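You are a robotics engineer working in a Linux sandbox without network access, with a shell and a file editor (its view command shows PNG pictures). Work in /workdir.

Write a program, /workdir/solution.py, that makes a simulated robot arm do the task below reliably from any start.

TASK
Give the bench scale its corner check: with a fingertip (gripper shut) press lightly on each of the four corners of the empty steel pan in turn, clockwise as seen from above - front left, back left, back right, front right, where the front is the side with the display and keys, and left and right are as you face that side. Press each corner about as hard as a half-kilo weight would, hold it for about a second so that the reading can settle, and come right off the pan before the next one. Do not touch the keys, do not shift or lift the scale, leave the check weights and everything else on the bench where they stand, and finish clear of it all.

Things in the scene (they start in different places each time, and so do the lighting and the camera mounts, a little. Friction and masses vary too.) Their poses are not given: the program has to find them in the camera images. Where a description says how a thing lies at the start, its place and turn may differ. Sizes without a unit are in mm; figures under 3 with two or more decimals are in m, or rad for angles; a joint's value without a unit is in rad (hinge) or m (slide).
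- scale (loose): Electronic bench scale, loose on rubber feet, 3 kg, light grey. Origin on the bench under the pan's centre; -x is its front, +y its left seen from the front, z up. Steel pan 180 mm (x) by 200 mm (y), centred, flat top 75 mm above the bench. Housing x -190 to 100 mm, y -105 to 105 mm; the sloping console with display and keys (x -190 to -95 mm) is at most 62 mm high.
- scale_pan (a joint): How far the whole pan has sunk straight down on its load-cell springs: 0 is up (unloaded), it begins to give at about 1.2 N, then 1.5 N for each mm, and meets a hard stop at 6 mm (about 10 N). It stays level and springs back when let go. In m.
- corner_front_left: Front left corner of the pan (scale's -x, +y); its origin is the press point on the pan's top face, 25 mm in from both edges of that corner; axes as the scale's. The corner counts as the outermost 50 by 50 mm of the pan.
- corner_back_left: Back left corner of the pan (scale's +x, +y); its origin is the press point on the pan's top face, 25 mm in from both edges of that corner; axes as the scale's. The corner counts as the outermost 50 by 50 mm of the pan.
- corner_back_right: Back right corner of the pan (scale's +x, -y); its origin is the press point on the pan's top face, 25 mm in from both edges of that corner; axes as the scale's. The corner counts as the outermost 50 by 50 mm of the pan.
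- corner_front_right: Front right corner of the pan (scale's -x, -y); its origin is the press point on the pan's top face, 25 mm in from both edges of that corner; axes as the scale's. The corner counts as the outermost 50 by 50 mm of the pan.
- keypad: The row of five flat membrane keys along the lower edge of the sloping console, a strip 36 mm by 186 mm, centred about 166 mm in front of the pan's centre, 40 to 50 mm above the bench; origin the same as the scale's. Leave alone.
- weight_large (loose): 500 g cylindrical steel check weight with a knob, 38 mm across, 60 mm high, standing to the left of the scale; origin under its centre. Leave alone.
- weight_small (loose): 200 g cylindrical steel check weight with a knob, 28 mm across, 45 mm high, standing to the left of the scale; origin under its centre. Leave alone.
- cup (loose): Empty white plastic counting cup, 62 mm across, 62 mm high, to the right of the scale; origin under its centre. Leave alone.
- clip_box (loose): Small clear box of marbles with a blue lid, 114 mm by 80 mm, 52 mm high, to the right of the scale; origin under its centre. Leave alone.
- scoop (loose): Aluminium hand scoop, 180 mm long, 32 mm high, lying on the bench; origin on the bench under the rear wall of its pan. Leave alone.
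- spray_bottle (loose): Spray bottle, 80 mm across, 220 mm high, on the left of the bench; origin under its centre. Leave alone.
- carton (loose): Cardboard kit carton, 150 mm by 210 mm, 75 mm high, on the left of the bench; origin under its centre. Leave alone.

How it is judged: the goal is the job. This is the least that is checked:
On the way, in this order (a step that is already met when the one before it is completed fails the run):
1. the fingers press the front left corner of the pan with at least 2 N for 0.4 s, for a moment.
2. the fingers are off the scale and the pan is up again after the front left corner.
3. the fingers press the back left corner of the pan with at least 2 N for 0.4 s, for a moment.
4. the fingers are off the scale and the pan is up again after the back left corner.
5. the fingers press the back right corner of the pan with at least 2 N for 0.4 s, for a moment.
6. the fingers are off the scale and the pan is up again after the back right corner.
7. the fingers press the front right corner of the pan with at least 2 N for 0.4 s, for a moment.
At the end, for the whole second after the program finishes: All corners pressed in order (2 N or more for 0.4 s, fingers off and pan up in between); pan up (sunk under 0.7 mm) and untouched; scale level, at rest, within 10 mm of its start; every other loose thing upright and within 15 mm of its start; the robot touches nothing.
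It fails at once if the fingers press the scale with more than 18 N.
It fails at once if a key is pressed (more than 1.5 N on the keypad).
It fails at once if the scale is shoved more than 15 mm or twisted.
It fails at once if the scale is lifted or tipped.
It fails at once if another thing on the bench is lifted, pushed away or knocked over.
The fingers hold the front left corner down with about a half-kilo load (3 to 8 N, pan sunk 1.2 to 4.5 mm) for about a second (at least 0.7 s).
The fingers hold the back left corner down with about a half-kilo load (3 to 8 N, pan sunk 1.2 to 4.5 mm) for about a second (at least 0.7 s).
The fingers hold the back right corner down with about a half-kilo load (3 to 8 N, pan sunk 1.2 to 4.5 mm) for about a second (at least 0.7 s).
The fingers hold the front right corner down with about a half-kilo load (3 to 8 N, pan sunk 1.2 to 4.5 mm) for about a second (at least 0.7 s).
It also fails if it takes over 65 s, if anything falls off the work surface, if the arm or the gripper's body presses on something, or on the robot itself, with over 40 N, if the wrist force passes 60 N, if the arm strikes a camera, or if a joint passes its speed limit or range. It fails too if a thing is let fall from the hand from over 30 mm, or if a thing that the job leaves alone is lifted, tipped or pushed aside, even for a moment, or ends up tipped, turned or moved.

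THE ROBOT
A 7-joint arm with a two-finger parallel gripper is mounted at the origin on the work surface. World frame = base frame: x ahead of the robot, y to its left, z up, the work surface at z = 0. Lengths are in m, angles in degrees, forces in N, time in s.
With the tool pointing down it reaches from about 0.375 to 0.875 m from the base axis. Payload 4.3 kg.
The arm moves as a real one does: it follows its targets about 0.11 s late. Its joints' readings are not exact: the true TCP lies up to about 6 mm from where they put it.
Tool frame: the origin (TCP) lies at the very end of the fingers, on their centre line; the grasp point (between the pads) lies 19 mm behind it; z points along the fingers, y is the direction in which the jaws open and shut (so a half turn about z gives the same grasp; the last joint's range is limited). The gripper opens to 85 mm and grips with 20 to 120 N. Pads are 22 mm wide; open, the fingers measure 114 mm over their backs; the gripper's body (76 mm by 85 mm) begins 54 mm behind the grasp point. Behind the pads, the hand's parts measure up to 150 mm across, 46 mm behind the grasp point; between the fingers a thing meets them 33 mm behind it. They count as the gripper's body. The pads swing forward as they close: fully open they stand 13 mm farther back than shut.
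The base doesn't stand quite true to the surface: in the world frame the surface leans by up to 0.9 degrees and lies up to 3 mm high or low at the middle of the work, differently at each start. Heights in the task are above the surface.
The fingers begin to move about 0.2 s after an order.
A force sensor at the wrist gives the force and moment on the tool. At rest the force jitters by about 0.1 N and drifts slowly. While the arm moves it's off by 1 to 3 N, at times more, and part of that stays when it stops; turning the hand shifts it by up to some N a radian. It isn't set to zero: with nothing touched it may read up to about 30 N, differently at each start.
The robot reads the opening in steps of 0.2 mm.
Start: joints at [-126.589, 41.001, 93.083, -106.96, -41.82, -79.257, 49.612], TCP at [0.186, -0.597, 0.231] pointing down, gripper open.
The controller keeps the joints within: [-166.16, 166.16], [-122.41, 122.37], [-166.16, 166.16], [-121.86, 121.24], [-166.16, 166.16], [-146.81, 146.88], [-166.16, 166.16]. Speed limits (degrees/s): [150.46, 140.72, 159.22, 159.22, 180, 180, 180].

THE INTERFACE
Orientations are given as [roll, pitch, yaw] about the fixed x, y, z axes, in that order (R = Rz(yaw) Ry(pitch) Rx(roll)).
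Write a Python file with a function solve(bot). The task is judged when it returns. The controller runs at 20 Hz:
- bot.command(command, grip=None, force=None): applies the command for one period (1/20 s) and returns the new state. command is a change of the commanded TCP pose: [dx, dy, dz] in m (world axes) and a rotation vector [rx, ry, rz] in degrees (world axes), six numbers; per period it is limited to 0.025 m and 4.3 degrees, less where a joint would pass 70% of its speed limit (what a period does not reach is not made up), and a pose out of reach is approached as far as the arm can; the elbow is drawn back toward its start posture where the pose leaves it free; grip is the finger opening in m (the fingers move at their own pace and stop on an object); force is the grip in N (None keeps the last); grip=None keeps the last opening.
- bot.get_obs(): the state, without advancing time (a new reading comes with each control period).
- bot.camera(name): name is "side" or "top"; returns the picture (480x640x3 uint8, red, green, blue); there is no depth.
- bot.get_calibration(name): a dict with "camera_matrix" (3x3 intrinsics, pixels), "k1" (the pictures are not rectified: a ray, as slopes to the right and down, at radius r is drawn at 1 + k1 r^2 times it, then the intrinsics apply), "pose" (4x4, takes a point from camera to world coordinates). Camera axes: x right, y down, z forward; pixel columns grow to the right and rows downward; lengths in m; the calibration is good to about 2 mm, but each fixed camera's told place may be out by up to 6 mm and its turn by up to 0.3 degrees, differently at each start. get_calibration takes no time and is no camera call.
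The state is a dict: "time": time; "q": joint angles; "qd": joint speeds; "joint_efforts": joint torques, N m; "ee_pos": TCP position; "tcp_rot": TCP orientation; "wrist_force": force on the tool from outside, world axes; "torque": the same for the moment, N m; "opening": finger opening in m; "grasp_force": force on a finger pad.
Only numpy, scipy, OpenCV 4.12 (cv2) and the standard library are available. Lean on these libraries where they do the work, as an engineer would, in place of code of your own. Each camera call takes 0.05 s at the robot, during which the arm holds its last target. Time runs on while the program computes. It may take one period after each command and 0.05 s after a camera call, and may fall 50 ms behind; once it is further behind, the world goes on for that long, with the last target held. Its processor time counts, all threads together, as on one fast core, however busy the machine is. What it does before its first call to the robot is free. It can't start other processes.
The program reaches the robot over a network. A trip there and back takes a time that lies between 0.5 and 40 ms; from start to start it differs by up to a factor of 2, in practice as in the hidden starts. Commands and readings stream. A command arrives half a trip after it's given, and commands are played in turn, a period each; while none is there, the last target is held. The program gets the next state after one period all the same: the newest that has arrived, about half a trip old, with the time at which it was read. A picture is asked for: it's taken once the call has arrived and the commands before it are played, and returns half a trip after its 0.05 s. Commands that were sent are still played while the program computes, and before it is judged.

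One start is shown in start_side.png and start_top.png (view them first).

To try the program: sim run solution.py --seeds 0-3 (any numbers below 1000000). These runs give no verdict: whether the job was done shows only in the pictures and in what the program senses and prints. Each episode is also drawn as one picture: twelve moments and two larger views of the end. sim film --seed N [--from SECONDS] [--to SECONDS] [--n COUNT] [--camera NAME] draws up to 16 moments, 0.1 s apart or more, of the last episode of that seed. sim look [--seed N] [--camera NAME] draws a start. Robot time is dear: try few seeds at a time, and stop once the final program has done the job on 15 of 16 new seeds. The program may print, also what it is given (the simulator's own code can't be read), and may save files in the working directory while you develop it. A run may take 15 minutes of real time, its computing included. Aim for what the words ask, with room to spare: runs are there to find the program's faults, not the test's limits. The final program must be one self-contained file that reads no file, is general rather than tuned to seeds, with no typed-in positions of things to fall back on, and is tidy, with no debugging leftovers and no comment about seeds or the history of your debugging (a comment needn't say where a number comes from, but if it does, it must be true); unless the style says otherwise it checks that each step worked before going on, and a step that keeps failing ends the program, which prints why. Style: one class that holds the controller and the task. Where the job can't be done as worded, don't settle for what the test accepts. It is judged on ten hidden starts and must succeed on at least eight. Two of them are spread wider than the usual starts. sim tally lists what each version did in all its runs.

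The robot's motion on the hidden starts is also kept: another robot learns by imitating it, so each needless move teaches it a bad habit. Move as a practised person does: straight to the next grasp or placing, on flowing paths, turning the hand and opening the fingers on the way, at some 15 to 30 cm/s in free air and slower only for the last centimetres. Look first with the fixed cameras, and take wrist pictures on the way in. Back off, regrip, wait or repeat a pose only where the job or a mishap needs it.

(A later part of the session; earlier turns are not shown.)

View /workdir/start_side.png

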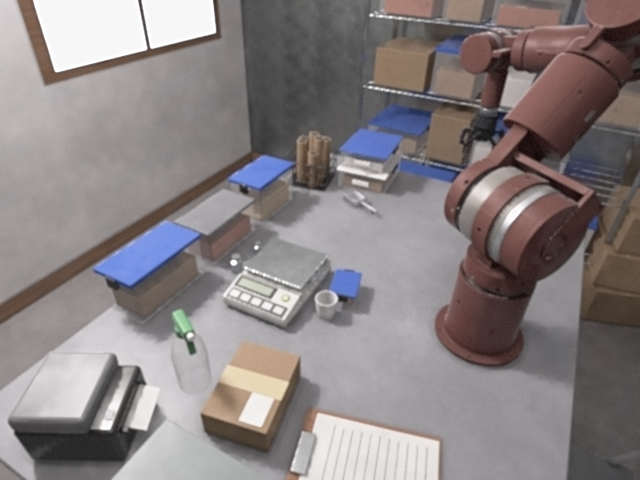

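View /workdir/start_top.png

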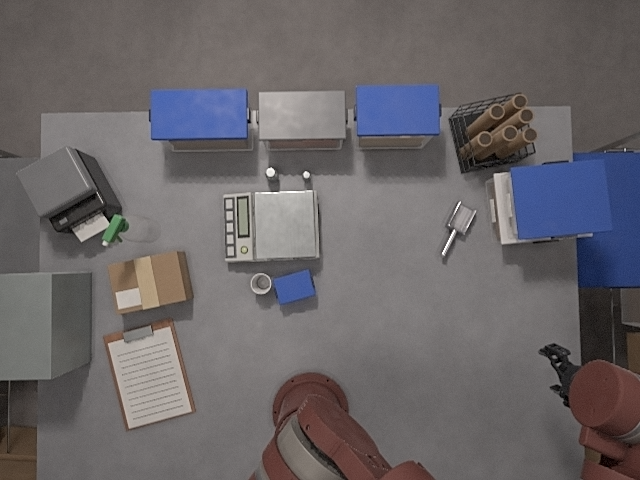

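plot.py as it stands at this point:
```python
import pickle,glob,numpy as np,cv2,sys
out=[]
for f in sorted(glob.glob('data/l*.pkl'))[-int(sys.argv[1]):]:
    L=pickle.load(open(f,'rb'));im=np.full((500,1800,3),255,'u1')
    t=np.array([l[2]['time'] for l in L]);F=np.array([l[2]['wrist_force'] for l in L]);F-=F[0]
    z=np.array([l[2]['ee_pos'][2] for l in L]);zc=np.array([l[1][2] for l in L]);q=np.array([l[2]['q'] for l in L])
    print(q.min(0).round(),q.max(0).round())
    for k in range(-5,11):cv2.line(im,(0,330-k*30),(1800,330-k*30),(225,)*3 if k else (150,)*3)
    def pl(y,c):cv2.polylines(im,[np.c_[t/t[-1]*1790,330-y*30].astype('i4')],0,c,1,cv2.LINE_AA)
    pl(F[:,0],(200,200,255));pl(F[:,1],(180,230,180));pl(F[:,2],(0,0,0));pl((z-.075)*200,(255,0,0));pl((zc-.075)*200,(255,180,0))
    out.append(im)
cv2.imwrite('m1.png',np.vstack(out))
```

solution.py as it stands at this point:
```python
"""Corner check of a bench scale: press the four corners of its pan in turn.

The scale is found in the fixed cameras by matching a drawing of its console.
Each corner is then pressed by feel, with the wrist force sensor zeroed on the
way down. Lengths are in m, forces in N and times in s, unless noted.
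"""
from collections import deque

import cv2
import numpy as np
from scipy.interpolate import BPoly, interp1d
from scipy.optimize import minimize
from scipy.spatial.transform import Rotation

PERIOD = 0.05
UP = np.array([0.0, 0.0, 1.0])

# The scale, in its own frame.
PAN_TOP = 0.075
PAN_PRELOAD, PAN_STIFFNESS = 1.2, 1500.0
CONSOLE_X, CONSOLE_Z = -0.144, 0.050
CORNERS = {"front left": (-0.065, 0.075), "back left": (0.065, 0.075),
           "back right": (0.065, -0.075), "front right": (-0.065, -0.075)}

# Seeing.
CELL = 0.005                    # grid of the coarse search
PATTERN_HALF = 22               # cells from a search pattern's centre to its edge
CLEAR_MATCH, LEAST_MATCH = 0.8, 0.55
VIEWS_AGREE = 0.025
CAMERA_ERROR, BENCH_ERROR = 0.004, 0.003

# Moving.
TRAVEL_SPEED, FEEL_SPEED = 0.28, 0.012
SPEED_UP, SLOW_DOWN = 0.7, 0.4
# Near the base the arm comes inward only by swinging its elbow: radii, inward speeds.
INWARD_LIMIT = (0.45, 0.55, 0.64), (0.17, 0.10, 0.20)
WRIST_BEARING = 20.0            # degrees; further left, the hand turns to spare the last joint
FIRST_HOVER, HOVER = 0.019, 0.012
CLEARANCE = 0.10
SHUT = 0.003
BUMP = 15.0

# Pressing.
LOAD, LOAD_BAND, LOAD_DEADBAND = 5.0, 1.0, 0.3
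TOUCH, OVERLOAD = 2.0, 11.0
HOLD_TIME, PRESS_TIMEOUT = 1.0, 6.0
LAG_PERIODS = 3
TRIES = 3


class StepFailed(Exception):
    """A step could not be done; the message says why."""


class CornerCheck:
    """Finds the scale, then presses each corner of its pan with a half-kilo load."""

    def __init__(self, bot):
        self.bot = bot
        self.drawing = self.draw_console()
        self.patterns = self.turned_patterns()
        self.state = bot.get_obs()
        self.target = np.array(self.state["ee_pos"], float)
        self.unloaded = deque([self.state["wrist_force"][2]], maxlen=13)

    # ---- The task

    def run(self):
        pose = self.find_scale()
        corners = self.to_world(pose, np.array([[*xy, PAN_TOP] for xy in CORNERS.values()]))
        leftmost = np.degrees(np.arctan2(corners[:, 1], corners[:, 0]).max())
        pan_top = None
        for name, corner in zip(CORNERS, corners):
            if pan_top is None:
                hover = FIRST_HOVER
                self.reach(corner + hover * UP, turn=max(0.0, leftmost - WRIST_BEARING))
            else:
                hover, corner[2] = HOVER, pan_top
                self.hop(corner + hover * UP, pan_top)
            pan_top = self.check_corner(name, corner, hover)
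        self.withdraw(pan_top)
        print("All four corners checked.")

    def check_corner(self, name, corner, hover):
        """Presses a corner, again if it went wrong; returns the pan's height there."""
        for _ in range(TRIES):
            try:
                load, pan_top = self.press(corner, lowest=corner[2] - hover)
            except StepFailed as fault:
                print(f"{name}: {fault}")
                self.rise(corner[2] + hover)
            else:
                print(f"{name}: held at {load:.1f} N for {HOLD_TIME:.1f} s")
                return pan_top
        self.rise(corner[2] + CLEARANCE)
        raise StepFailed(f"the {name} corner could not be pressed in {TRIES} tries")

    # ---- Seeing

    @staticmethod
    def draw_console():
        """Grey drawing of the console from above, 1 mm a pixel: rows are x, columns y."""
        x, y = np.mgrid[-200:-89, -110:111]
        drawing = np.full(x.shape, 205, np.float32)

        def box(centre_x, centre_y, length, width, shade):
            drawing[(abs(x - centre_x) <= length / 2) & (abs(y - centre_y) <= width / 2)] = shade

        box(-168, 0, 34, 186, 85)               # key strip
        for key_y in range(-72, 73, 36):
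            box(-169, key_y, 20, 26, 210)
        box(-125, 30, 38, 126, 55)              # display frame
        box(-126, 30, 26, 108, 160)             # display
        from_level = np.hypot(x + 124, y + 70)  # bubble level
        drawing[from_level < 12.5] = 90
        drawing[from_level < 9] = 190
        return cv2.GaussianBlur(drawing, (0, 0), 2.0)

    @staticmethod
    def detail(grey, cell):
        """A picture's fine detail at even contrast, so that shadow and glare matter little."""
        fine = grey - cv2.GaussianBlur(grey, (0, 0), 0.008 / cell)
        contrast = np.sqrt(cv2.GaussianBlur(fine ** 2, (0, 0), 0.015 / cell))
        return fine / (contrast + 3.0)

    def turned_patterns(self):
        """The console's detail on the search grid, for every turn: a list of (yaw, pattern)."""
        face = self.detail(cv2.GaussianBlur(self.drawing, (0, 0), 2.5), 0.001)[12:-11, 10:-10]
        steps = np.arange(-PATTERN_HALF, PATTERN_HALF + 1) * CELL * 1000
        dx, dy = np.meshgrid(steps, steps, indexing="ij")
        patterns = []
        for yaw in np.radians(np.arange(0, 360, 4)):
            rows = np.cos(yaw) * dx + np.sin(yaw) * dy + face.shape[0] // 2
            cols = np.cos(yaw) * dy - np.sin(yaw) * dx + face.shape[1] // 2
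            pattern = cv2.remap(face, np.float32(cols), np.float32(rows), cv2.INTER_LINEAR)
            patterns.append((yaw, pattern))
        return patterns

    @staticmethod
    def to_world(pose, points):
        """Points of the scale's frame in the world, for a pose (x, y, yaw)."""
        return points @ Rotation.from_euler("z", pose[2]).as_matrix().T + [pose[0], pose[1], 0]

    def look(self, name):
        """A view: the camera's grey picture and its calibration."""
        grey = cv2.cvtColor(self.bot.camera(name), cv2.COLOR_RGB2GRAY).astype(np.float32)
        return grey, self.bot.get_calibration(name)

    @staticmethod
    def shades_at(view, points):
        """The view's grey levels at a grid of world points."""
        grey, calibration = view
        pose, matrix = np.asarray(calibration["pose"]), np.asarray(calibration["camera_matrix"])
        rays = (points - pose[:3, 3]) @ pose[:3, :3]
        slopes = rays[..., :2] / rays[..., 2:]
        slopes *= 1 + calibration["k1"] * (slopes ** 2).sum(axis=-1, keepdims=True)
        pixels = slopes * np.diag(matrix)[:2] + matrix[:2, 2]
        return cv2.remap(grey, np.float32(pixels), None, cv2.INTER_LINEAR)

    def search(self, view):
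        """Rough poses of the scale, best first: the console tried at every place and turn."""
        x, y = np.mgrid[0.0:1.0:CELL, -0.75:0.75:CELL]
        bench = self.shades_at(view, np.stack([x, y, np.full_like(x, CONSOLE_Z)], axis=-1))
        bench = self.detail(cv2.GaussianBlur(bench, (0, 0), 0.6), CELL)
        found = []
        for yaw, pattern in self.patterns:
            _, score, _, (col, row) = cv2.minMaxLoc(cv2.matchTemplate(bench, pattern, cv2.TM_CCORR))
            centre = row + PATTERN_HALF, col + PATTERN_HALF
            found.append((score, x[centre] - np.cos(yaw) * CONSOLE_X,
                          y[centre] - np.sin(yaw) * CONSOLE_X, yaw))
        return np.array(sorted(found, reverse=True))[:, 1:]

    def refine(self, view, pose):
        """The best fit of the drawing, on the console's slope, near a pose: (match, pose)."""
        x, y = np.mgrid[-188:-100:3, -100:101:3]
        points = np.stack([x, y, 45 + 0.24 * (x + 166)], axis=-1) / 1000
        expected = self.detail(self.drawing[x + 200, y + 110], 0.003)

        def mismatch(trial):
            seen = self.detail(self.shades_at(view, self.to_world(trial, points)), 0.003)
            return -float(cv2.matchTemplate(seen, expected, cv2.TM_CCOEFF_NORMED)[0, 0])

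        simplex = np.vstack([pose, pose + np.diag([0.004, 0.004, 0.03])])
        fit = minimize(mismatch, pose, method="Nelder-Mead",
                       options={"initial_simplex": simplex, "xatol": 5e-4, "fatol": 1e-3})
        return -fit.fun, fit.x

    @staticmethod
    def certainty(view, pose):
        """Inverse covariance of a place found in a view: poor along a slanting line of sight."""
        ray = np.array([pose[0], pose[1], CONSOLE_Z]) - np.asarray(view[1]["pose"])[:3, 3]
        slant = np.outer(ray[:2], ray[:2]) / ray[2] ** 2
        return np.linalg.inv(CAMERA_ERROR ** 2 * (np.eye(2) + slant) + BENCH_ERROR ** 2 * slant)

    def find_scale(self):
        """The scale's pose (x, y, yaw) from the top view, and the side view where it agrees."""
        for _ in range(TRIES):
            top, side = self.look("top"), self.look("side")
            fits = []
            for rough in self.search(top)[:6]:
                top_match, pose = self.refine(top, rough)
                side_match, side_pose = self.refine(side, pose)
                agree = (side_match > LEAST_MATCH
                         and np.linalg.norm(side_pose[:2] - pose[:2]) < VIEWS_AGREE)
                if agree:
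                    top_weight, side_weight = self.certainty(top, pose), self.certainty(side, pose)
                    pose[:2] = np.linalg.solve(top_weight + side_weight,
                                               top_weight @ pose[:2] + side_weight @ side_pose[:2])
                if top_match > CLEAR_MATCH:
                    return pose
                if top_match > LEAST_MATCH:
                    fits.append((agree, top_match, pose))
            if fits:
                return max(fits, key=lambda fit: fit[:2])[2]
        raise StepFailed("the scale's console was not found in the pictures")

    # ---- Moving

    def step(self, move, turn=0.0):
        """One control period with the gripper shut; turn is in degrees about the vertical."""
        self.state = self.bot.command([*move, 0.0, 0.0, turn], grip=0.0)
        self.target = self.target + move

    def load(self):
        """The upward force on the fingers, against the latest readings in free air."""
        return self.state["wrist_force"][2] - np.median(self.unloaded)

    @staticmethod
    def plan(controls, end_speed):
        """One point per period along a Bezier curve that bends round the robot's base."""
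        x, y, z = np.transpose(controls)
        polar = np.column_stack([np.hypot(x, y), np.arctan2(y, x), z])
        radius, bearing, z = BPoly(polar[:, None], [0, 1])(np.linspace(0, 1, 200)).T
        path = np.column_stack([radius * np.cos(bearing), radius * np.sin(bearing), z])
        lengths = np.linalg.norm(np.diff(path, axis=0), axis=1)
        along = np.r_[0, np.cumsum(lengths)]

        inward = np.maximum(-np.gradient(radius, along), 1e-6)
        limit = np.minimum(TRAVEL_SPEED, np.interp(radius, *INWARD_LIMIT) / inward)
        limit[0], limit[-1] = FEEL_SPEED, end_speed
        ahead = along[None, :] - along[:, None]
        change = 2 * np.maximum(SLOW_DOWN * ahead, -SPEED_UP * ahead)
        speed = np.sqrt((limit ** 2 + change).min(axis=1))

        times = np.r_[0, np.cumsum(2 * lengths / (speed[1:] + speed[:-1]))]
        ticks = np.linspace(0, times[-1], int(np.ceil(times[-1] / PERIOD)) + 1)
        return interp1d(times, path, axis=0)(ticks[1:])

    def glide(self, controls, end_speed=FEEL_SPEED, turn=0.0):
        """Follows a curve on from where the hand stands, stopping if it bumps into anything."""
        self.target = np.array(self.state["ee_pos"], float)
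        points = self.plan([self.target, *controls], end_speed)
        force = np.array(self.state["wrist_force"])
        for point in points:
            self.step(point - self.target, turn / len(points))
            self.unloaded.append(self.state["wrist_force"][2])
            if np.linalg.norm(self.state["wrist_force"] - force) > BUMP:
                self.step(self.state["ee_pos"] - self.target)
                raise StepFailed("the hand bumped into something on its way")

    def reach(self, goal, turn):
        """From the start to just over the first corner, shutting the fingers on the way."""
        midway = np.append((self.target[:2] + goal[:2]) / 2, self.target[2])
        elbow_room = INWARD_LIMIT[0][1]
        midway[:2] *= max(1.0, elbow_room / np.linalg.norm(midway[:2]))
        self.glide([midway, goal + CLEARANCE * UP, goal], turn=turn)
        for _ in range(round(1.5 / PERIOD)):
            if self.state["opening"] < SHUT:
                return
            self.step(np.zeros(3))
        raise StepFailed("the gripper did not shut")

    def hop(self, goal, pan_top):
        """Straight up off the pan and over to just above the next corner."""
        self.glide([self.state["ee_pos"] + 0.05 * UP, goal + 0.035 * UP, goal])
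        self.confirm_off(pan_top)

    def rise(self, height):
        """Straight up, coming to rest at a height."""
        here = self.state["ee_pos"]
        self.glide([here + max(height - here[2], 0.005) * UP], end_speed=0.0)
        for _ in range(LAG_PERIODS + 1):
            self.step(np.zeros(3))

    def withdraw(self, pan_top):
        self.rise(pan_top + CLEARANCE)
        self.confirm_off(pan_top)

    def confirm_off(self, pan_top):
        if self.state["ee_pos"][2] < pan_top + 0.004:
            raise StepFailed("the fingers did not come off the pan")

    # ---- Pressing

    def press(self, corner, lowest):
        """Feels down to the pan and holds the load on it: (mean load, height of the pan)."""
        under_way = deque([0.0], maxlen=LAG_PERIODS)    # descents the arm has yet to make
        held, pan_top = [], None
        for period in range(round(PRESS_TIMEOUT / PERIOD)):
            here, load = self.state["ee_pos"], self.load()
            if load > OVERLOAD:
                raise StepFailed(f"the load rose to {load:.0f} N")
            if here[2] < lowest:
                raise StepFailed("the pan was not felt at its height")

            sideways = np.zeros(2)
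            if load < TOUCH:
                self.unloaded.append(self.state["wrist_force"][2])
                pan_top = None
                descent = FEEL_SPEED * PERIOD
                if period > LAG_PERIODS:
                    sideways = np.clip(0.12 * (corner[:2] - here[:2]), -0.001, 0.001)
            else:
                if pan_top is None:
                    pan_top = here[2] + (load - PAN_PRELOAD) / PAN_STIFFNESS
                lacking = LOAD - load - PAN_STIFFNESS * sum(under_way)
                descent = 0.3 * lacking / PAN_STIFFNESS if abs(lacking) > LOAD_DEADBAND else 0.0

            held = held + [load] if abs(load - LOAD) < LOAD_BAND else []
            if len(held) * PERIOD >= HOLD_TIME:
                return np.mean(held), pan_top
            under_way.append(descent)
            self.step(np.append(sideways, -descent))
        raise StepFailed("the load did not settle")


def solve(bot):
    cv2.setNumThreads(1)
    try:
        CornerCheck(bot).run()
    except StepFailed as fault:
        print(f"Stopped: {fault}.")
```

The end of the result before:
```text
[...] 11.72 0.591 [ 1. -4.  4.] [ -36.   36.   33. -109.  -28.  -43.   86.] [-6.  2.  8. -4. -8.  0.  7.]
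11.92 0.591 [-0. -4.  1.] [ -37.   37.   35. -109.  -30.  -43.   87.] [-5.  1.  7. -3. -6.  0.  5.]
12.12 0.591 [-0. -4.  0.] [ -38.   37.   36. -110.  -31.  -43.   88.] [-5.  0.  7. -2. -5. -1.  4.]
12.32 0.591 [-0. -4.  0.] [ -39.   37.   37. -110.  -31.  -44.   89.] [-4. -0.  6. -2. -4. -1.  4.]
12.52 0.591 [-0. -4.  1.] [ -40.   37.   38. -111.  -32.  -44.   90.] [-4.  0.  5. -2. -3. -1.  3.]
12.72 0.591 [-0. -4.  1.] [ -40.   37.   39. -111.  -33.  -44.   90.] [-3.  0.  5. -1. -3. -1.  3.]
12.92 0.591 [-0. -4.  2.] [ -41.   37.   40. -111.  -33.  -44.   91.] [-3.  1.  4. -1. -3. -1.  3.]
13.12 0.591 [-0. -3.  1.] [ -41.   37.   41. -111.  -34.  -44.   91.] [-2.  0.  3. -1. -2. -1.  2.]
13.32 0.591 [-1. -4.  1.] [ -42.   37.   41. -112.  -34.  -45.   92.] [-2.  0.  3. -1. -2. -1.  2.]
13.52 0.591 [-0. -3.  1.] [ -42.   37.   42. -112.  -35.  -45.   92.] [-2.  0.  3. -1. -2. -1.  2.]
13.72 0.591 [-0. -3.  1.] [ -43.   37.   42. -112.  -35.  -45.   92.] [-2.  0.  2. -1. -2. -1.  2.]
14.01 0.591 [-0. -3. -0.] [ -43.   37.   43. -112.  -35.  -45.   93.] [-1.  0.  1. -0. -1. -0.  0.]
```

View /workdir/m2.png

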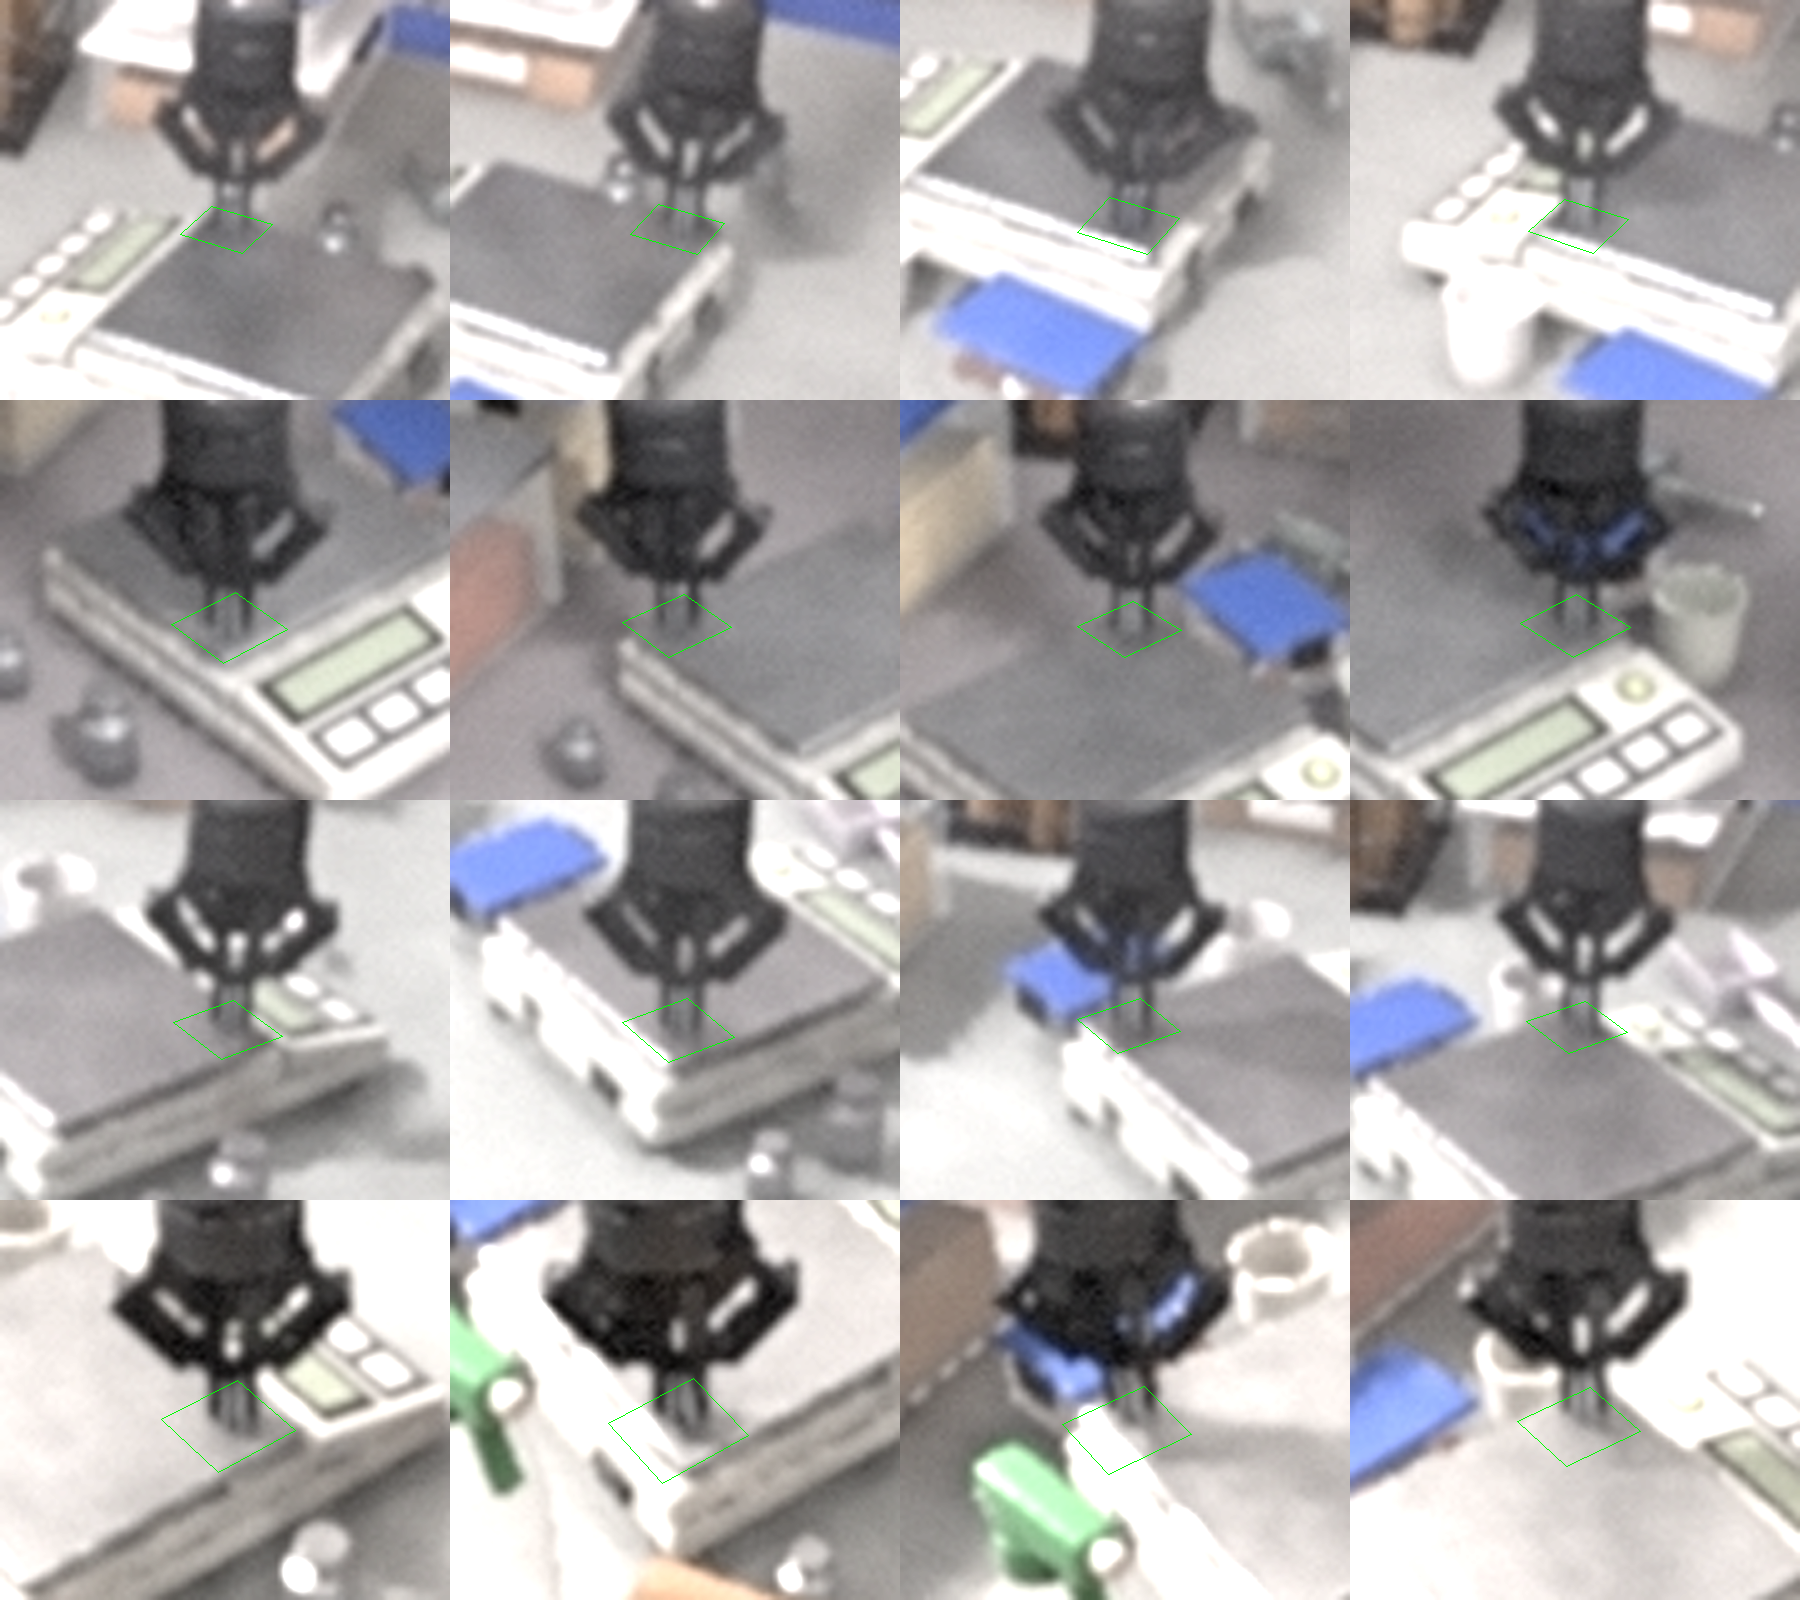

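```bash
cd /workdir; python3 - <<'E'
s=open('solution.py').read()
def rep(a,b,n=1):
    global s
    assert s.count(a)==n,(a,s.count(a)); s=s.replace(a,b)
rep('(0.45, 0.55, 0.64), (0.17, 0.10, 0.20)','(0.45, 0.50, 0.56, 0.64), (0.15, 0.10, 0.10, 0.20)\nELBOW_ROOM = 0.55               # radius that the long reach keeps to on its way')
rep('''        elbow_room = INWARD_LIMIT[0][1]
''','');rep('elbow_room /','ELBOW_ROOM /')
rep('deque([self.state["wrist_force"][2]]','deque([self.state["wrist_force"]]')
rep('self.unloaded.append(self.state["wrist_force"][2])','self.unloaded.append(self.state["wrist_force"])',2)
rep('''    def load(self):
        """The upward force on the fingers, against the latest readings in free air."""
        return self.state["wrist_force"][2] - np.median(self.unloaded)

''','')
a=s.index('    def press(');b=s.index('\n\ndef solve')
s=s[:a]+'''    @staticmethod
    def beyond(value, slack):
        """The part of a value that exceeds a slack either way."""
        return value - np.clip(value, -slack, slack)

    def press(self, corner, lowest):
        """Feels down to the pan and holds the load on it: (mean load, height of the pan)."""
        under_way = deque([0.0], maxlen=LAG_PERIODS)    # descents the arm has yet to make
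        held = []
        for period in range(round(PRESS_TIMEOUT / PERIOD)):
            here = self.state["ee_pos"]
            force = self.state["wrist_force"] - np.median(self.unloaded, axis=0)
            load = force[2]
            if load > OVERLOAD:
                raise StepFailed(f"the load rose to {load:.0f} N")
            if here[2] < lowest:
                raise StepFailed("the pan was not felt at its height")

            held = held + [load] if abs(load - LOAD) < LOAD_BAND else []
            if len(held) * PERIOD >= HOLD_TIME:
                if np.linalg.norm(corner[:2] - here[:2]) > ON_SPOT:
                    raise StepFailed("the fingers missed the press point")
                return np.mean(held), here[2] + (load - PAN_PRELOAD) / PAN_STIFFNESS

            if load < TOUCH:
                # In the air: keep the sensor's zero fresh and steer to the press point.
                self.unloaded.append(self.state["wrist_force"])
                descent = FEEL_SPEED * PERIOD
                steering = STEER_GAIN if period > LAG_PERIODS else 0.0
                sideways = steering * self.beyond(corner[:2] - here[:2], STEER_SLACK)
            else:
                # On the pan: trim the load, and give way sideways so as not to drag.
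                lacking = LOAD - load - PAN_STIFFNESS * sum(under_way)
                descent = LOAD_GAIN * lacking / PAN_STIFFNESS if abs(lacking) > LOAD_SLACK else 0.0
                sideways = DRAG_GIVE * self.beyond(force[:2], DRAG_SLACK)
            under_way.append(descent)
            self.step(np.append(sideways, -descent))
        raise StepFailed("the load did not settle")
'''+s[b:]
rep('LOAD, LOAD_BAND, LOAD_DEADBAND = 5.0, 1.0, 0.3','''LOAD, LOAD_BAND = 5.0, 1.2
LOAD_GAIN, LOAD_SLACK = 0.3, 0.3
STEER_GAIN, STEER_SLACK, ON_SPOT = 0.15, 0.002, 0.008
DRAG_GIVE, DRAG_SLACK = 2e-5, 1.0   # m per N each period; N''')
open('solution.py','w').write(s)
E
(cat solution.py; echo SNAP=False; cat wrap.txt) > dev.py; sim run dev.py --seeds 1,166,151,148 | grep -v fit; python3 plot.py 4
```

View /workdir/m1.png

```text
seed 1: ran (19.57 s, 0.12 s of it while the program computed)
  peaks (forces smoothed over 0.04 s; joint_speed as a share of its limit): {'wrist_N': 6.23, 'joint_speed': 0.5}
  printed:
    pose [573.9 -60.8 337.2]
      r 0.544 xyerr [-0.1 -0.2] top 74.4 sunk 2.5 took 2.90
    front left: held at 4.8 N for 1.0 s
      r 0.663 xyerr [0. 0.] top 73.2 sunk 2.5 took 2.35
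    back left: held at 4.8 N for 1.0 s
      r 0.624 xyerr [-0.1  0. ] top 74.0 sunk 2.8 took 2.20
    back right: held at 5.3 N for 1.0 s
      r 0.496 xyerr [-0.1 -0.3] top 75.4 sunk 2.7 took 2.20
    front right: held at 5.3 N for 1.0 s
    All four corners checked.
seed 166: ran (19.97 s, 0.1 s of it while the program computed)
  peaks (forces smoothed over 0.04 s; joint_speed as a share of its limit): {'wrist_N': 10.26, 'joint_speed': 0.73}
  printed:
    pose [ 468.4 -187.3   58.1]
      r 0.422 xyerr [ 0.5 -0.6] top 75.9 sunk 2.6 took 2.85
    front left: held at 4.7 N for 1.0 s
      r 0.449 xyerr [-0.5  0.1] top 74.9 sunk 2.8 took 2.35
    back left: held at 5.2 N for 1.0 s
      r 0.592 xyerr [ 0.2 -1.2] top 74.2 sunk 2.7 took 4.05
    back right: held at 5.2 N for 1.0 s
      r 0.572 xyerr [0.1 0.3] top 75.2 sunk 2.4 took 2.15
    front right: held at 4.8 N for 1.0 s
    All four corners checked.
seed 151: ran (18.37 s, 0.12 s of it while the program computed)
  peaks (forces smoothed over 0.04 s; joint_speed as a share of its limit): {'wrist_N': 6.68, 'joint_speed': 0.56}
  printed:
    pose [ 437.2 -266.6  175.7]
      r 0.605 xyerr [ 0.1 -0.2] top 74.2 sunk 2.7 took 2.90
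    front left: held at 5.1 N for 1.0 s
      r 0.498 xyerr [ 0.  -0.6] top 72.5 sunk 2.3 took 2.45
    back left: held at 4.6 N for 1.0 s
      r 0.422 xyerr [0.  0.5] top 71.6 sunk 2.6 took 2.30
    back right: held at 5.0 N for 1.0 s
      r 0.544 xyerr [0.2 0.2] top 73.4 sunk 2.6 took 2.15
    front right: held at 5.2 N for 1.0 s
    All four corners checked.
seed 148: ran (21.24 s, 0.12 s of it while the program computed)
  peaks (forces smoothed over 0.04 s; joint_speed as a share of its limit): {'wrist_N': 8.95, 'joint_speed': 0.48}
  printed:
    pose [499.  127.6  21.4]
      r 0.446 xyerr [-0.2 -0.3] top 78.9 sunk 2.8 took 2.55
    front left: held at 5.3 N for 1.0 s
      r 0.576 xyerr [0.7 0.6] top 79.2 sunk 2.6 took 3.25
    back left: held at 5.4 N for 1.0 s
      r 0.592 xyerr [-0.4 -1.8] top 77.1 sunk 2.7 took 2.60
    back right: held at 5.4 N for 1.0 s
      r 0.467 xyerr [-1.2 -0.8] top 76.8 sunk 2.9 took 2.35
    front right: held at 5.5 N for 1.0 s
    All four corners checked.
seed 1 drawn, picture: /workdir/pics/film_18_1.png
seed 148 drawn, picture: /workdir/pics/film_18_148.png
seed 151 drawn, picture: /workdir/pics/film_18_151.png
seed 166 drawn, picture: /workdir/pics/film_18_166.png
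4 run
[-127.   24.   -5. -122.  -56.  -79.   47.] [ -15.   50.   93. -105.    6.  -27.   95.]
[-127.   19.   25. -122.  -54.  -79.   50.] [ -26.   51.   94. -102.  -13.  -33.  121.]
[-127.   14.   -5. -122.  -42.  -79.   46.] [  -2.   41.   98. -100.    5.  -28.   94.]
[-127.   16.    5. -122.  -42.  -79.   50.] [  26.   41.   96. -104.   -4.  -29.  125.]
```

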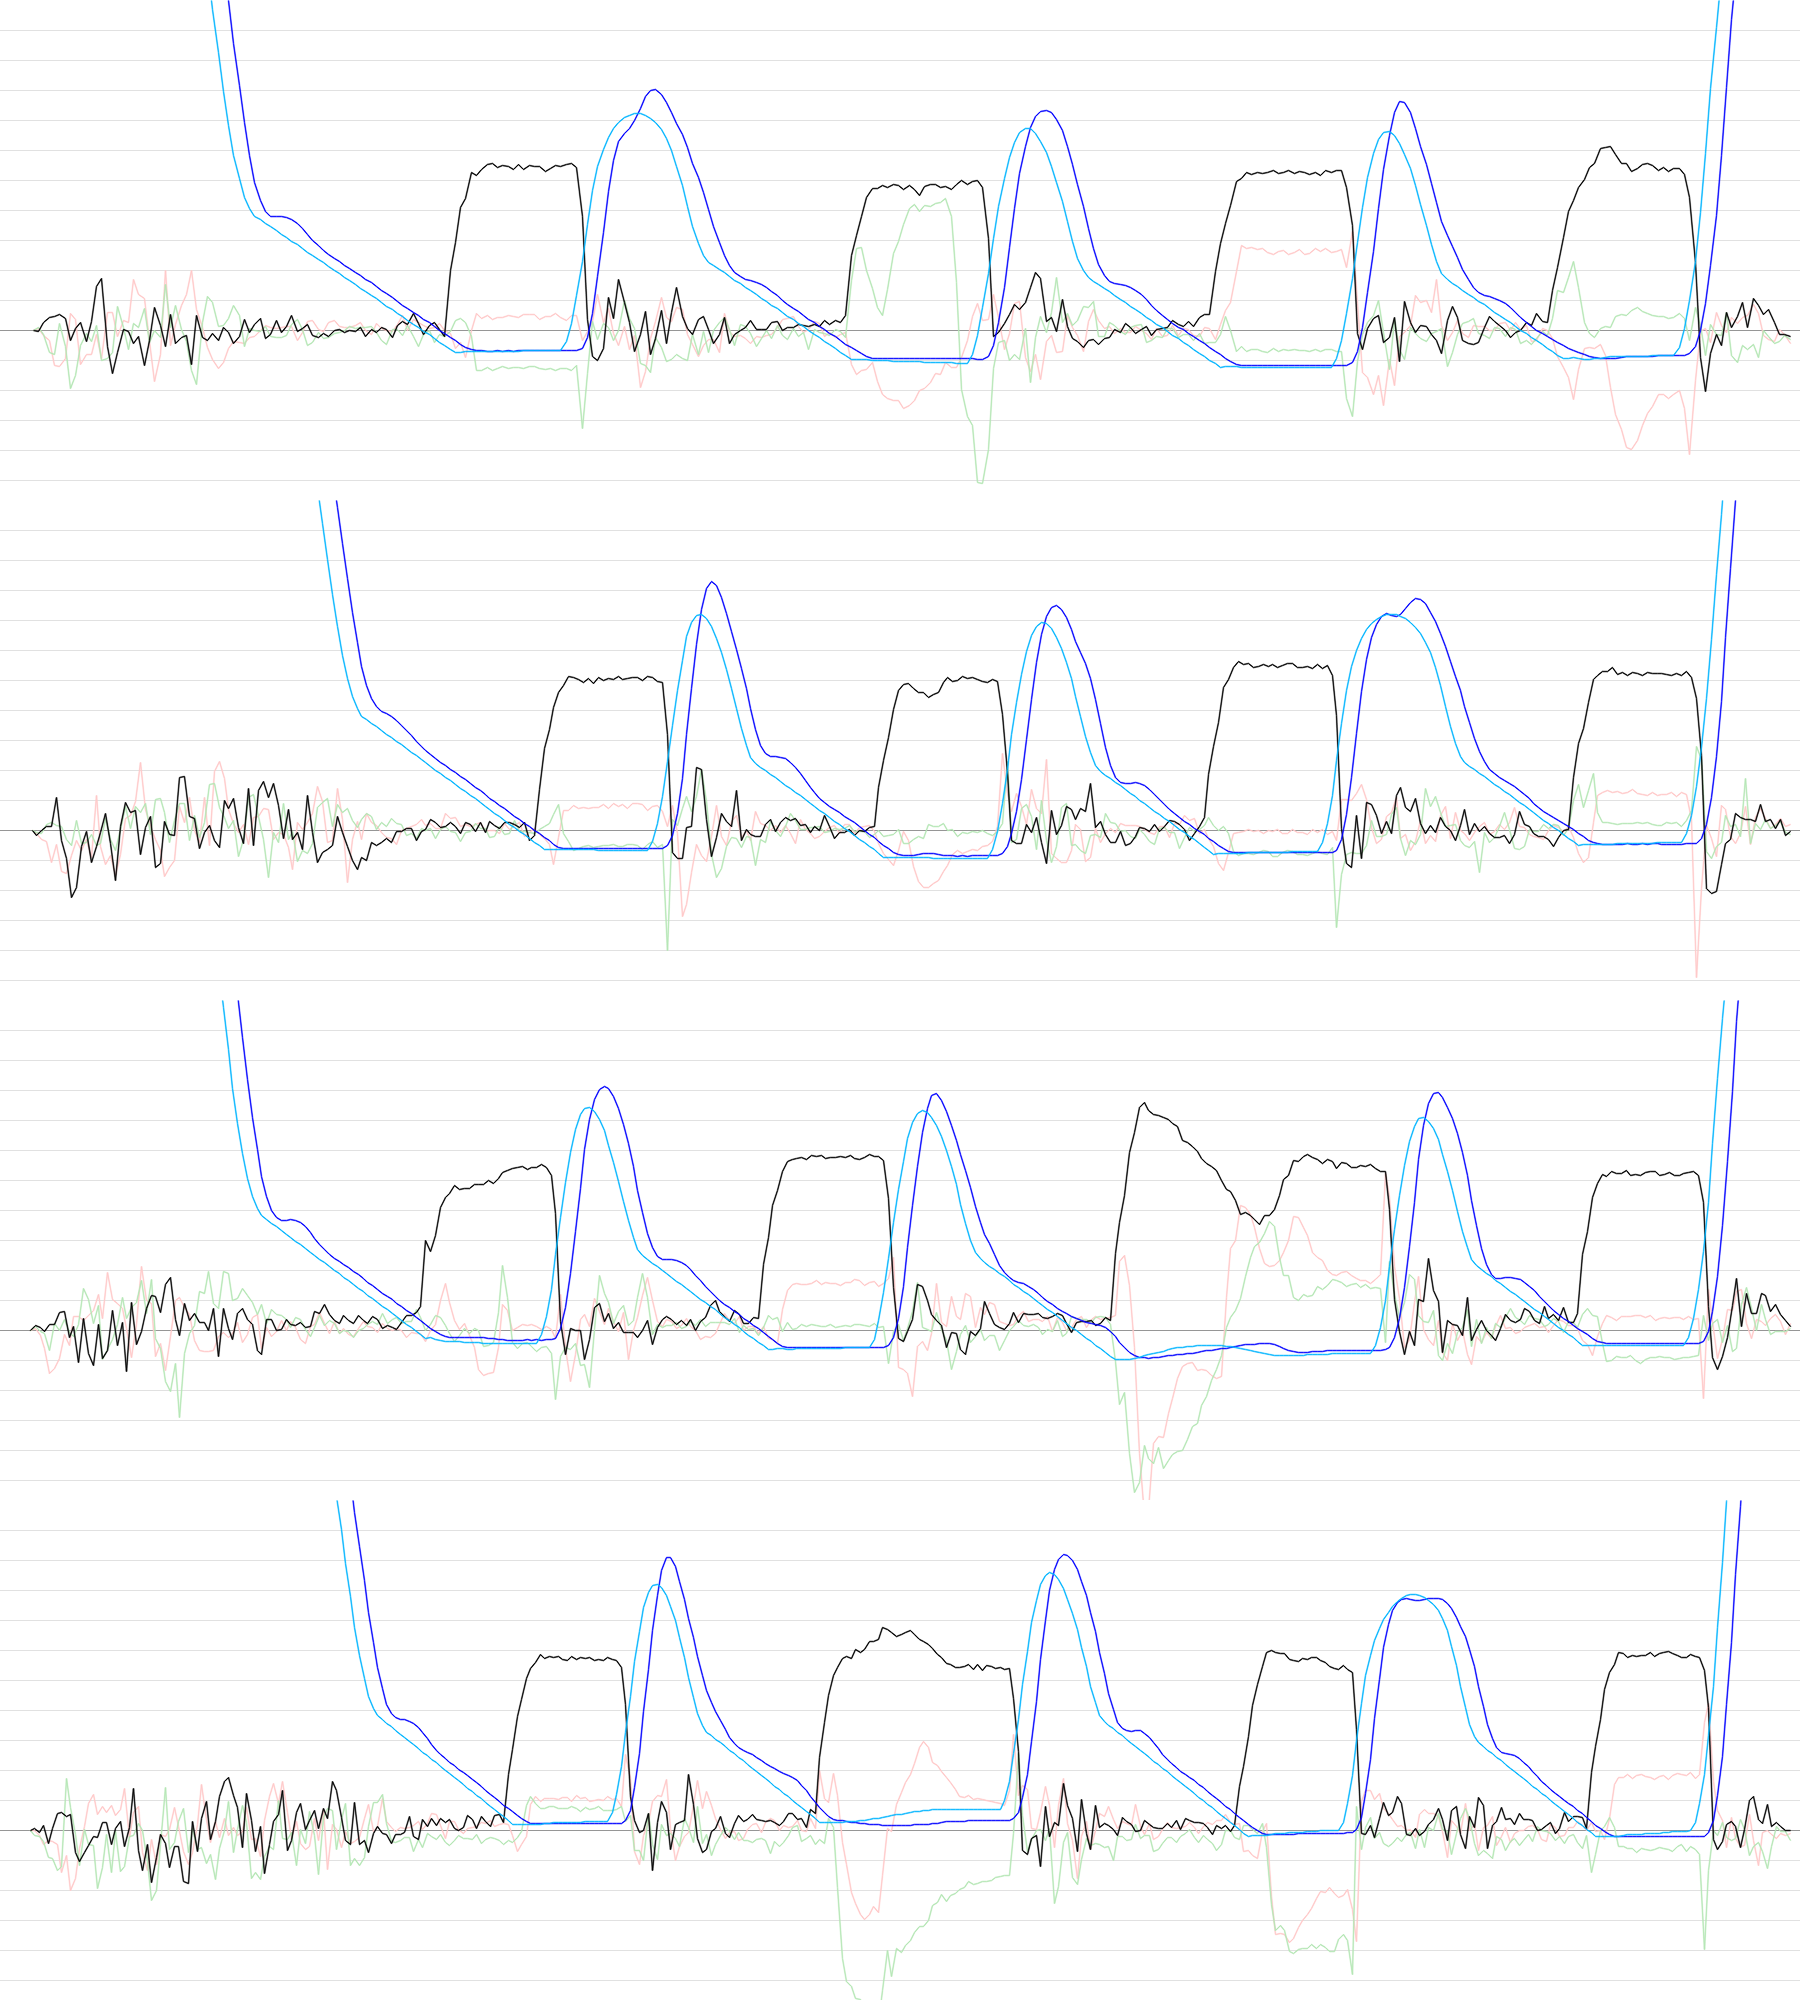

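```bash
cd /workdir; python3 - <<'E'
import pickle,glob,numpy as np
np.set_printoptions(precision=1,suppress=True,linewidth=200)
for k,a,b in((-2,215,305),(-1,160,235)):
  L=pickle.load(open(sorted(glob.glob('data/l*.pkl'))[k],'rb'));F0=L[0][2]['wrist_force']
  for i,(t,c,s) in list(enumerate(L))[a:b:2]:
    print(round(s['time'],2),round(c[2]*1e3,1),(s['ee_pos']-c)*1e3,s['wrist_force']-F0,s['qd'])
  print()
E
```

```text
11.07 76.0 [-0.3 -0.1  1.7] [-0.  -0.1  0.2] [ -9.8   0.   13.3  -5.7 -11.8   0.   10.7]
11.17 74.8 [-0.3 -0.3  2. ] [0.3 0.4 0.3] [ -8.9   0.   11.9  -4.8 -10.5  -0.    9.8]
11.27 73.6 [ 0.1 -0.5  2.7] [0.1 0.3 0.3] [-7.9 -0.  10.8 -4.3 -9.6  0.1  8.9]
11.37 72.4 [ 0.6 -0.8  3.5] [0.5 0.4 0.2] [-7.2  0.1  9.7 -3.9 -8.7 -0.   8.2]
11.47 71.2 [ 1.  -1.   4.2] [0.4 0.4 0.4] [-6.5  0.7  8.8 -3.6 -8.  -0.1  7.5]
11.57 70.0 [ 1.  -0.9  3.9] [ 0.5 -1.1  2.5] [-6.   1.8  8.  -3.2 -7.5 -0.1  6.9]
11.67 70.0 [ 0.9 -0.9  2. ] [ 2.5 -2.1  4.5] [-5.6  1.9  7.3 -2.7 -7.1 -0.1  6.2]
11.77 70.2 [ 0.9 -0.7  0.5] [-0.6 -5.4  6.6] [-5.4  0.8  7.  -2.7 -5.4  0.1  5.3]
11.87 70.7 [ 1.2 -0.5 -0.4] [-6.2 -3.9  7.6] [-5.3 -0.   6.8 -2.6 -4.5 -0.2  4.7]
11.97 71.1 [ 1.5 -0.2 -0.8] [-3.8 -4.4  7.2] [-5.1 -0.   6.8 -2.1 -4.2 -1.6  4.1]
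12.07 71.5 [ 1.6 -0.1 -0.9] [-3.6 -4.6  7.1] [-4.9  0.1  6.4 -1.9 -3.9 -1.5  3.8]
12.17 71.9 [ 1.7  0.1 -1.1] [-2.3 -4.1  6.9] [-4.3  0.   5.8 -1.9 -3.5 -1.1  3.5]
12.27 72.1 [ 1.7  0.2 -1.2] [-1.2 -4.   6.3] [-4.2  0.   5.5 -1.6 -3.3 -1.2  3.2]
12.37 72.3 [ 1.6  0.3 -1.1] [-1.1 -3.2  6.1] [-3.8  0.   5.  -1.5 -3.1 -1.2  3. ]
12.47 72.4 [ 1.7  0.3 -1. ] [-1.3 -2.5  5.7] [-3.5  0.   4.9 -1.4 -2.9 -1.2  2.8]
12.57 72.4 [ 1.8  0.5 -0.7] [-1.5 -1.7  5.4] [-3.3  0.   4.4 -1.4 -2.9 -1.1  2.8]
12.67 72.4 [ 1.8  0.5 -0.5] [-1.6 -0.8  5. ] [-3.   0.   4.1 -1.3 -2.8 -1.1  2.7]
12.77 72.2 [ 1.7  0.4 -0.1] [2.7 0.4 4.6] [-2.7 -0.   4.1 -1.1 -2.6 -1.6  2.5]
12.87 72.0 [1.5 0.4 0.4] [4.2 1.1 3.9] [-2.4  0.   3.6 -1.1 -2.5 -1.3  2.5]
12.97 71.6 [1.2 0.3 1. ] [3.8 2.4 3.8] [-2.1  0.   3.2 -1.1 -2.4 -1.3  2.4]
13.07 71.3 [ 0.8 -0.1  1.4] [2.7 2.9 3.5] [-2.1 -0.   2.8 -1.  -2.4 -1.   2.4]
13.17 71.0 [ 0.5 -0.5  1.8] [2.1 3.6 3.8] [-2.   0.3  2.7 -1.  -2.5 -0.7  2.3]
13.27 70.7 [ 0.5 -0.6  1.6] [2.3 2.4 4.5] [-1.9  1.   2.5 -0.8 -2.4 -0.5  2.2]
13.37 70.7 [ 0.4 -0.6  0.9] [3.  1.8 5.1] [-1.8  0.9  2.5 -0.7 -2.2 -0.4  2.1]
13.47 70.8 [ 0.4 -0.6  0.5] [3.7 1.  5.6] [-1.7  0.4  2.5 -0.6 -1.8 -0.7  1.8]
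13.57 70.9 [ 0.2 -0.6  0.4] [3.2 1.1 5.9] [-1.7  0.1  2.5 -0.6 -1.5 -0.8  1.6]
13.67 70.9 [ 0.2 -0.6  0.5] [2.4 1.4 5.7] [-1.7  0.1  2.4 -0.6 -1.4 -0.9  1.5]
13.77 70.9 [ 0.2 -0.6  0.6] [2.  1.5 5.7] [-1.6  0.1  2.2 -0.6 -1.3 -0.6  1.5]
13.87 71.0 [ 0.1 -0.6  0.5] [1.8 1.7 5.4] [-1.4  0.2  2.1 -0.6 -1.3 -0.6  1.3]
13.97 71.0 [ 0.1 -0.6  0.6] [1.9 1.5 5.6] [-1.5  0.2  2.  -0.7 -1.2 -0.6  1.3]
14.07 71.0 [ 0.  -0.6  0.6] [1.7 1.6 5.4] [-1.3  0.1  1.8 -0.5 -1.3 -0.6  1.3]
14.17 71.0 [ 0.1 -0.6  0.6] [1.6 1.5 5.4] [-1.3  0.2  1.9 -0.5 -1.2 -0.4  1.2]
14.27 72.4 [ 0.1 -0.6 -0.9] [1.7 1.4 5.4] [-1.2  0.2  1.8 -0.6 -1.1 -0.5  1.2]
14.37 80.0 [ 0.6  0.8 -8.3] [ 5.2 -0.4  5.3] [-1.8  0.1  2.6  0.  -0.  -1.8 -0. ]
14.47 91.7 [  3.    7.3 -18. ] [2.1 1.2 1. ] [-5.8 -4.3  6.9 -0.   4.5 -8.9 -8.9]
14.57 102.5 [  7.2  20.8 -20.4] [-0.6  0.9 -0.8] [-14.3 -12.7  11.   -0.   15.4 -11.  -16.1]
14.67 109.0 [ 15.9  32.7 -12.7] [ 0.9  1.7 -0.5] [-23.7 -15.8  10.   -0.   11.6  -7.5 -23.6]
14.77 110.4 [21.8 31.6 -1.4] [0.  0.3 1. ] [-29.2 -11.9   4.7  -2.8   7.3  -2.3 -26.7]
14.87 108.5 [19.8 23.7  5.9] [-0.5  0.7  1.3] [-26.4  -5.5  -0.   -6.    3.3  -0.1 -22.9]
14.97 104.3 [13.8 17.2  9.5] [-0.8 -1.  -0.8] [-19.4  -0.5  -0.8  -6.3   0.1   3.  -17.5]
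15.07 98.2 [10.3 12.8 12.1] [ 0.2 -0.8  0.2] [-12.3   1.1  -5.1  -5.5  -0.   10.7 -11.8]
15.17 91.5 [ 6.2  6.9 13.1] [-0.   0.1 -0.2] [-5.8  4.8 -7.9 -4.8 -7.6  9.3 -5.5]
15.27 86.7 [1.3 0.9 9.8] [-1.1 -0.5 -0.3] [-0.4  7.5 -6.9 -3.5 -8.8  8.2 -0.1]
15.37 85.1 [-1.4 -1.3  3.6] [-0.4 -0.5  0.3] [ 0.2  6.5 -3.9 -1.6 -5.   5.3 -0. ]
15.47 83.9 [-2.1 -1.   0.3] [-0.3 -0.3 -0.2] [ 1.2  2.4 -0.8 -0.2 -1.9  1.7  1.4]

8.33 85.3 [-0.1  0.4  2.2] [ 0.2 -0.4  0.5] [ -9.8  -0.5  12.4  -5.1 -10.3   0.7   9.7]
8.43 84.1 [ 0.3 -0.1  2.4] [-0.1 -0.3  0.3] [-8.4  0.  10.7 -4.5 -9.5  0.6  8.8]
8.53 82.9 [ 0.5 -0.4  2.7] [ 0.4 -0.8  0.3] [-7.3  0.1  9.8 -4.2 -8.6  0.6  7.9]
8.63 81.7 [ 0.6 -0.3  3. ] [-0.  -0.5  0.2] [-6.5  0.   8.8 -3.7 -7.8  0.6  7.3]
8.73 80.5 [ 0.9 -0.1  3.6] [ 0.1 -0.2  0.6] [-5.8 -0.1  8.  -3.3 -7.1  0.7  6.7]
8.83 79.3 [ 1.  -0.1  3.9] [0.3 0.1 0.4] [-5.3  0.9  7.  -3.  -6.5  0.6  6.2]
8.93 78.1 [ 0.8 -0.1  3.4] [-0.1 -0.3  0.1] [-4.7  1.6  6.5 -2.7 -6.   0.6  5.7]
9.03 76.9 [ 0.4 -0.2  2.7] [ 0.  -0.5  0.5] [-4.4  1.7  5.7 -2.6 -5.6  0.6  5.2]
9.13 76.3 [ 0.3 -0.2  1.6] [ 1.1 -0.5  3.6] [-3.9  1.1  5.1 -2.2 -5.2  0.6  4.9]
9.23 76.3 [ 0.3 -0.2  0.5] [1.9 0.1 5.1] [-3.7  0.6  4.9 -1.9 -4.3 -0.1  4.1]
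9.33 76.3 [ 0.4 -0.1  0.2] [-0.4 -4.3  5.7] [-3.8 -0.1  4.8 -1.9 -3.5 -0.   3.5]
9.43 76.5 [ 0.4  0.1 -0.2] [-2.1 -5.2  5.7] [-3.5  0.   4.5 -1.8 -3.2 -0.1  3.2]
9.53 76.6 [ 0.5  0.3 -0.4] [-2.8 -5.6  5.9] [-3.4  0.   4.2 -1.5 -2.8 -0.1  2.8]
9.63 76.7 [ 0.7  0.7 -0.7] [-2.8 -5.9  6.3] [-3.1 -0.   4.1 -1.6 -2.7  0.1  2.5]
9.73 77.0 [ 0.8  1.  -1. ] [-2.7 -6.4  6.3] [-3.  -0.   3.8 -1.4 -2.5 -0.1  2.4]
9.83 77.2 [ 0.8  1.2 -1.4] [ 0.1 -4.   6.7] [-2.7  0.1  3.5 -1.1 -2.3 -0.4  2.2]
9.93 77.5 [ 0.7  1.3 -1.7] [ 0.9 -4.   6.4] [-2.6 -0.1  3.3 -1.  -2.  -0.6  1.9]
10.03 77.7 [ 0.7  1.4 -1.9] [ 1.6 -3.9  6.6] [-2.5 -0.   3.1 -0.9 -1.8 -0.5  1.7]
10.13 78.0 [ 0.7  1.5 -2.2] [ 2.2 -3.4  6.5] [-2.2  0.   2.8 -0.9 -1.8 -0.6  1.7]
10.23 78.2 [ 0.6  1.6 -2.3] [ 3.  -3.2  6.3] [-2.1  0.   2.8 -0.7 -1.6 -0.5  1.5]
10.33 78.4 [ 0.6  1.6 -2.3] [ 2.2 -2.5  6. ] [-2.  -0.2  2.6 -0.8 -1.4 -0.6  1.5]
10.43 78.5 [ 0.5  1.6 -2.2] [ 1.9 -2.2  5.7] [-1.8 -0.1  2.4 -0.6 -1.4 -0.6  1.4]
10.53 78.5 [ 0.5  1.6 -2. ] [ 1.6 -2.2  5.5] [-1.6 -0.1  2.3 -0.7 -1.4 -0.4  1.4]
10.63 78.5 [ 0.5  1.7 -2. ] [ 1.1 -2.   5.4] [-1.5  0.1  2.  -0.6 -1.3 -0.3  1.5]
10.73 78.5 [ 0.5  1.7 -1.9] [ 1.2 -1.7  5.5] [-1.4  0.   1.9 -0.7 -1.4 -0.4  1.3]
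10.83 78.5 [ 0.5  1.8 -1.9] [ 1.1 -1.8  5.5] [-1.4 -0.1  1.8 -0.4 -1.2 -0.3  1.2]
10.93 78.5 [ 0.5  1.8 -1.9] [ 1.  -1.7  5.5] [-1.2  0.   1.7 -0.6 -1.1 -0.2  1.2]
11.03 78.5 [ 0.4  1.8 -1.9] [ 0.9 -1.6  5.4] [-1.1 -0.   1.6 -0.6 -1.  -0.3  1. ]
11.13 79.9 [ 0.5  1.8 -3.3] [ 0.8 -1.5  5.3] [-1.1 -0.   1.5 -0.6 -1.  -0.3  1. ]
11.23 87.7 [ -0.5   3.3 -10.9] [ 3.2 -0.1  4.4] [-1.8 -0.9  2.2 -0.1 -0.  -1.8  0. ]
11.33 99.3 [ -5.2   9.4 -18.9] [ 1.5  0.5 -0.7] [ -5.9  -6.6   6.7   0.    4.1 -12.1  -9.7]
11.43 109.5 [-15.6  20.4 -19.8] [ 0.1 -0.3 -0.3] [-15.1 -12.2  10.7   1.7  13.1 -15.2 -17.3]
11.53 115.9 [-20.3  33.4 -12.5] [ 0.6  0.  -1.2] [-24.9 -11.   10.2   6.7   7.5 -13.  -24.5]
11.63 117.9 [-17.   37.7  -2.9] [ 0.8  0.  -0.2] [-31.3  -4.8   7.3   7.3   2.5 -10.  -27.3]
11.73 116.7 [-12.3  32.8   3.3] [ 0.8 -1.9  0.2] [-31.    0.2   4.8   4.5  -0.   -5.4 -23.7]
11.83 113.4 [-9.6 25.9  7.3] [ 0.2 -0.1  0.8] [-26.    2.7   4.    1.7  -1.6  -1.7 -18. ]
11.93 108.4 [-7.5 19.   9.9] [-1.6 -1.8 -0.7] [-20.3   5.2   3.6   0.1  -7.6   0.1 -12.3]
12.03 102.2 [-5.6 11.3 11.9] [ 0.3 -0.3 -0.1] [-14.8   6.8   2.7   0.   -9.   -0.   -6.9]
```

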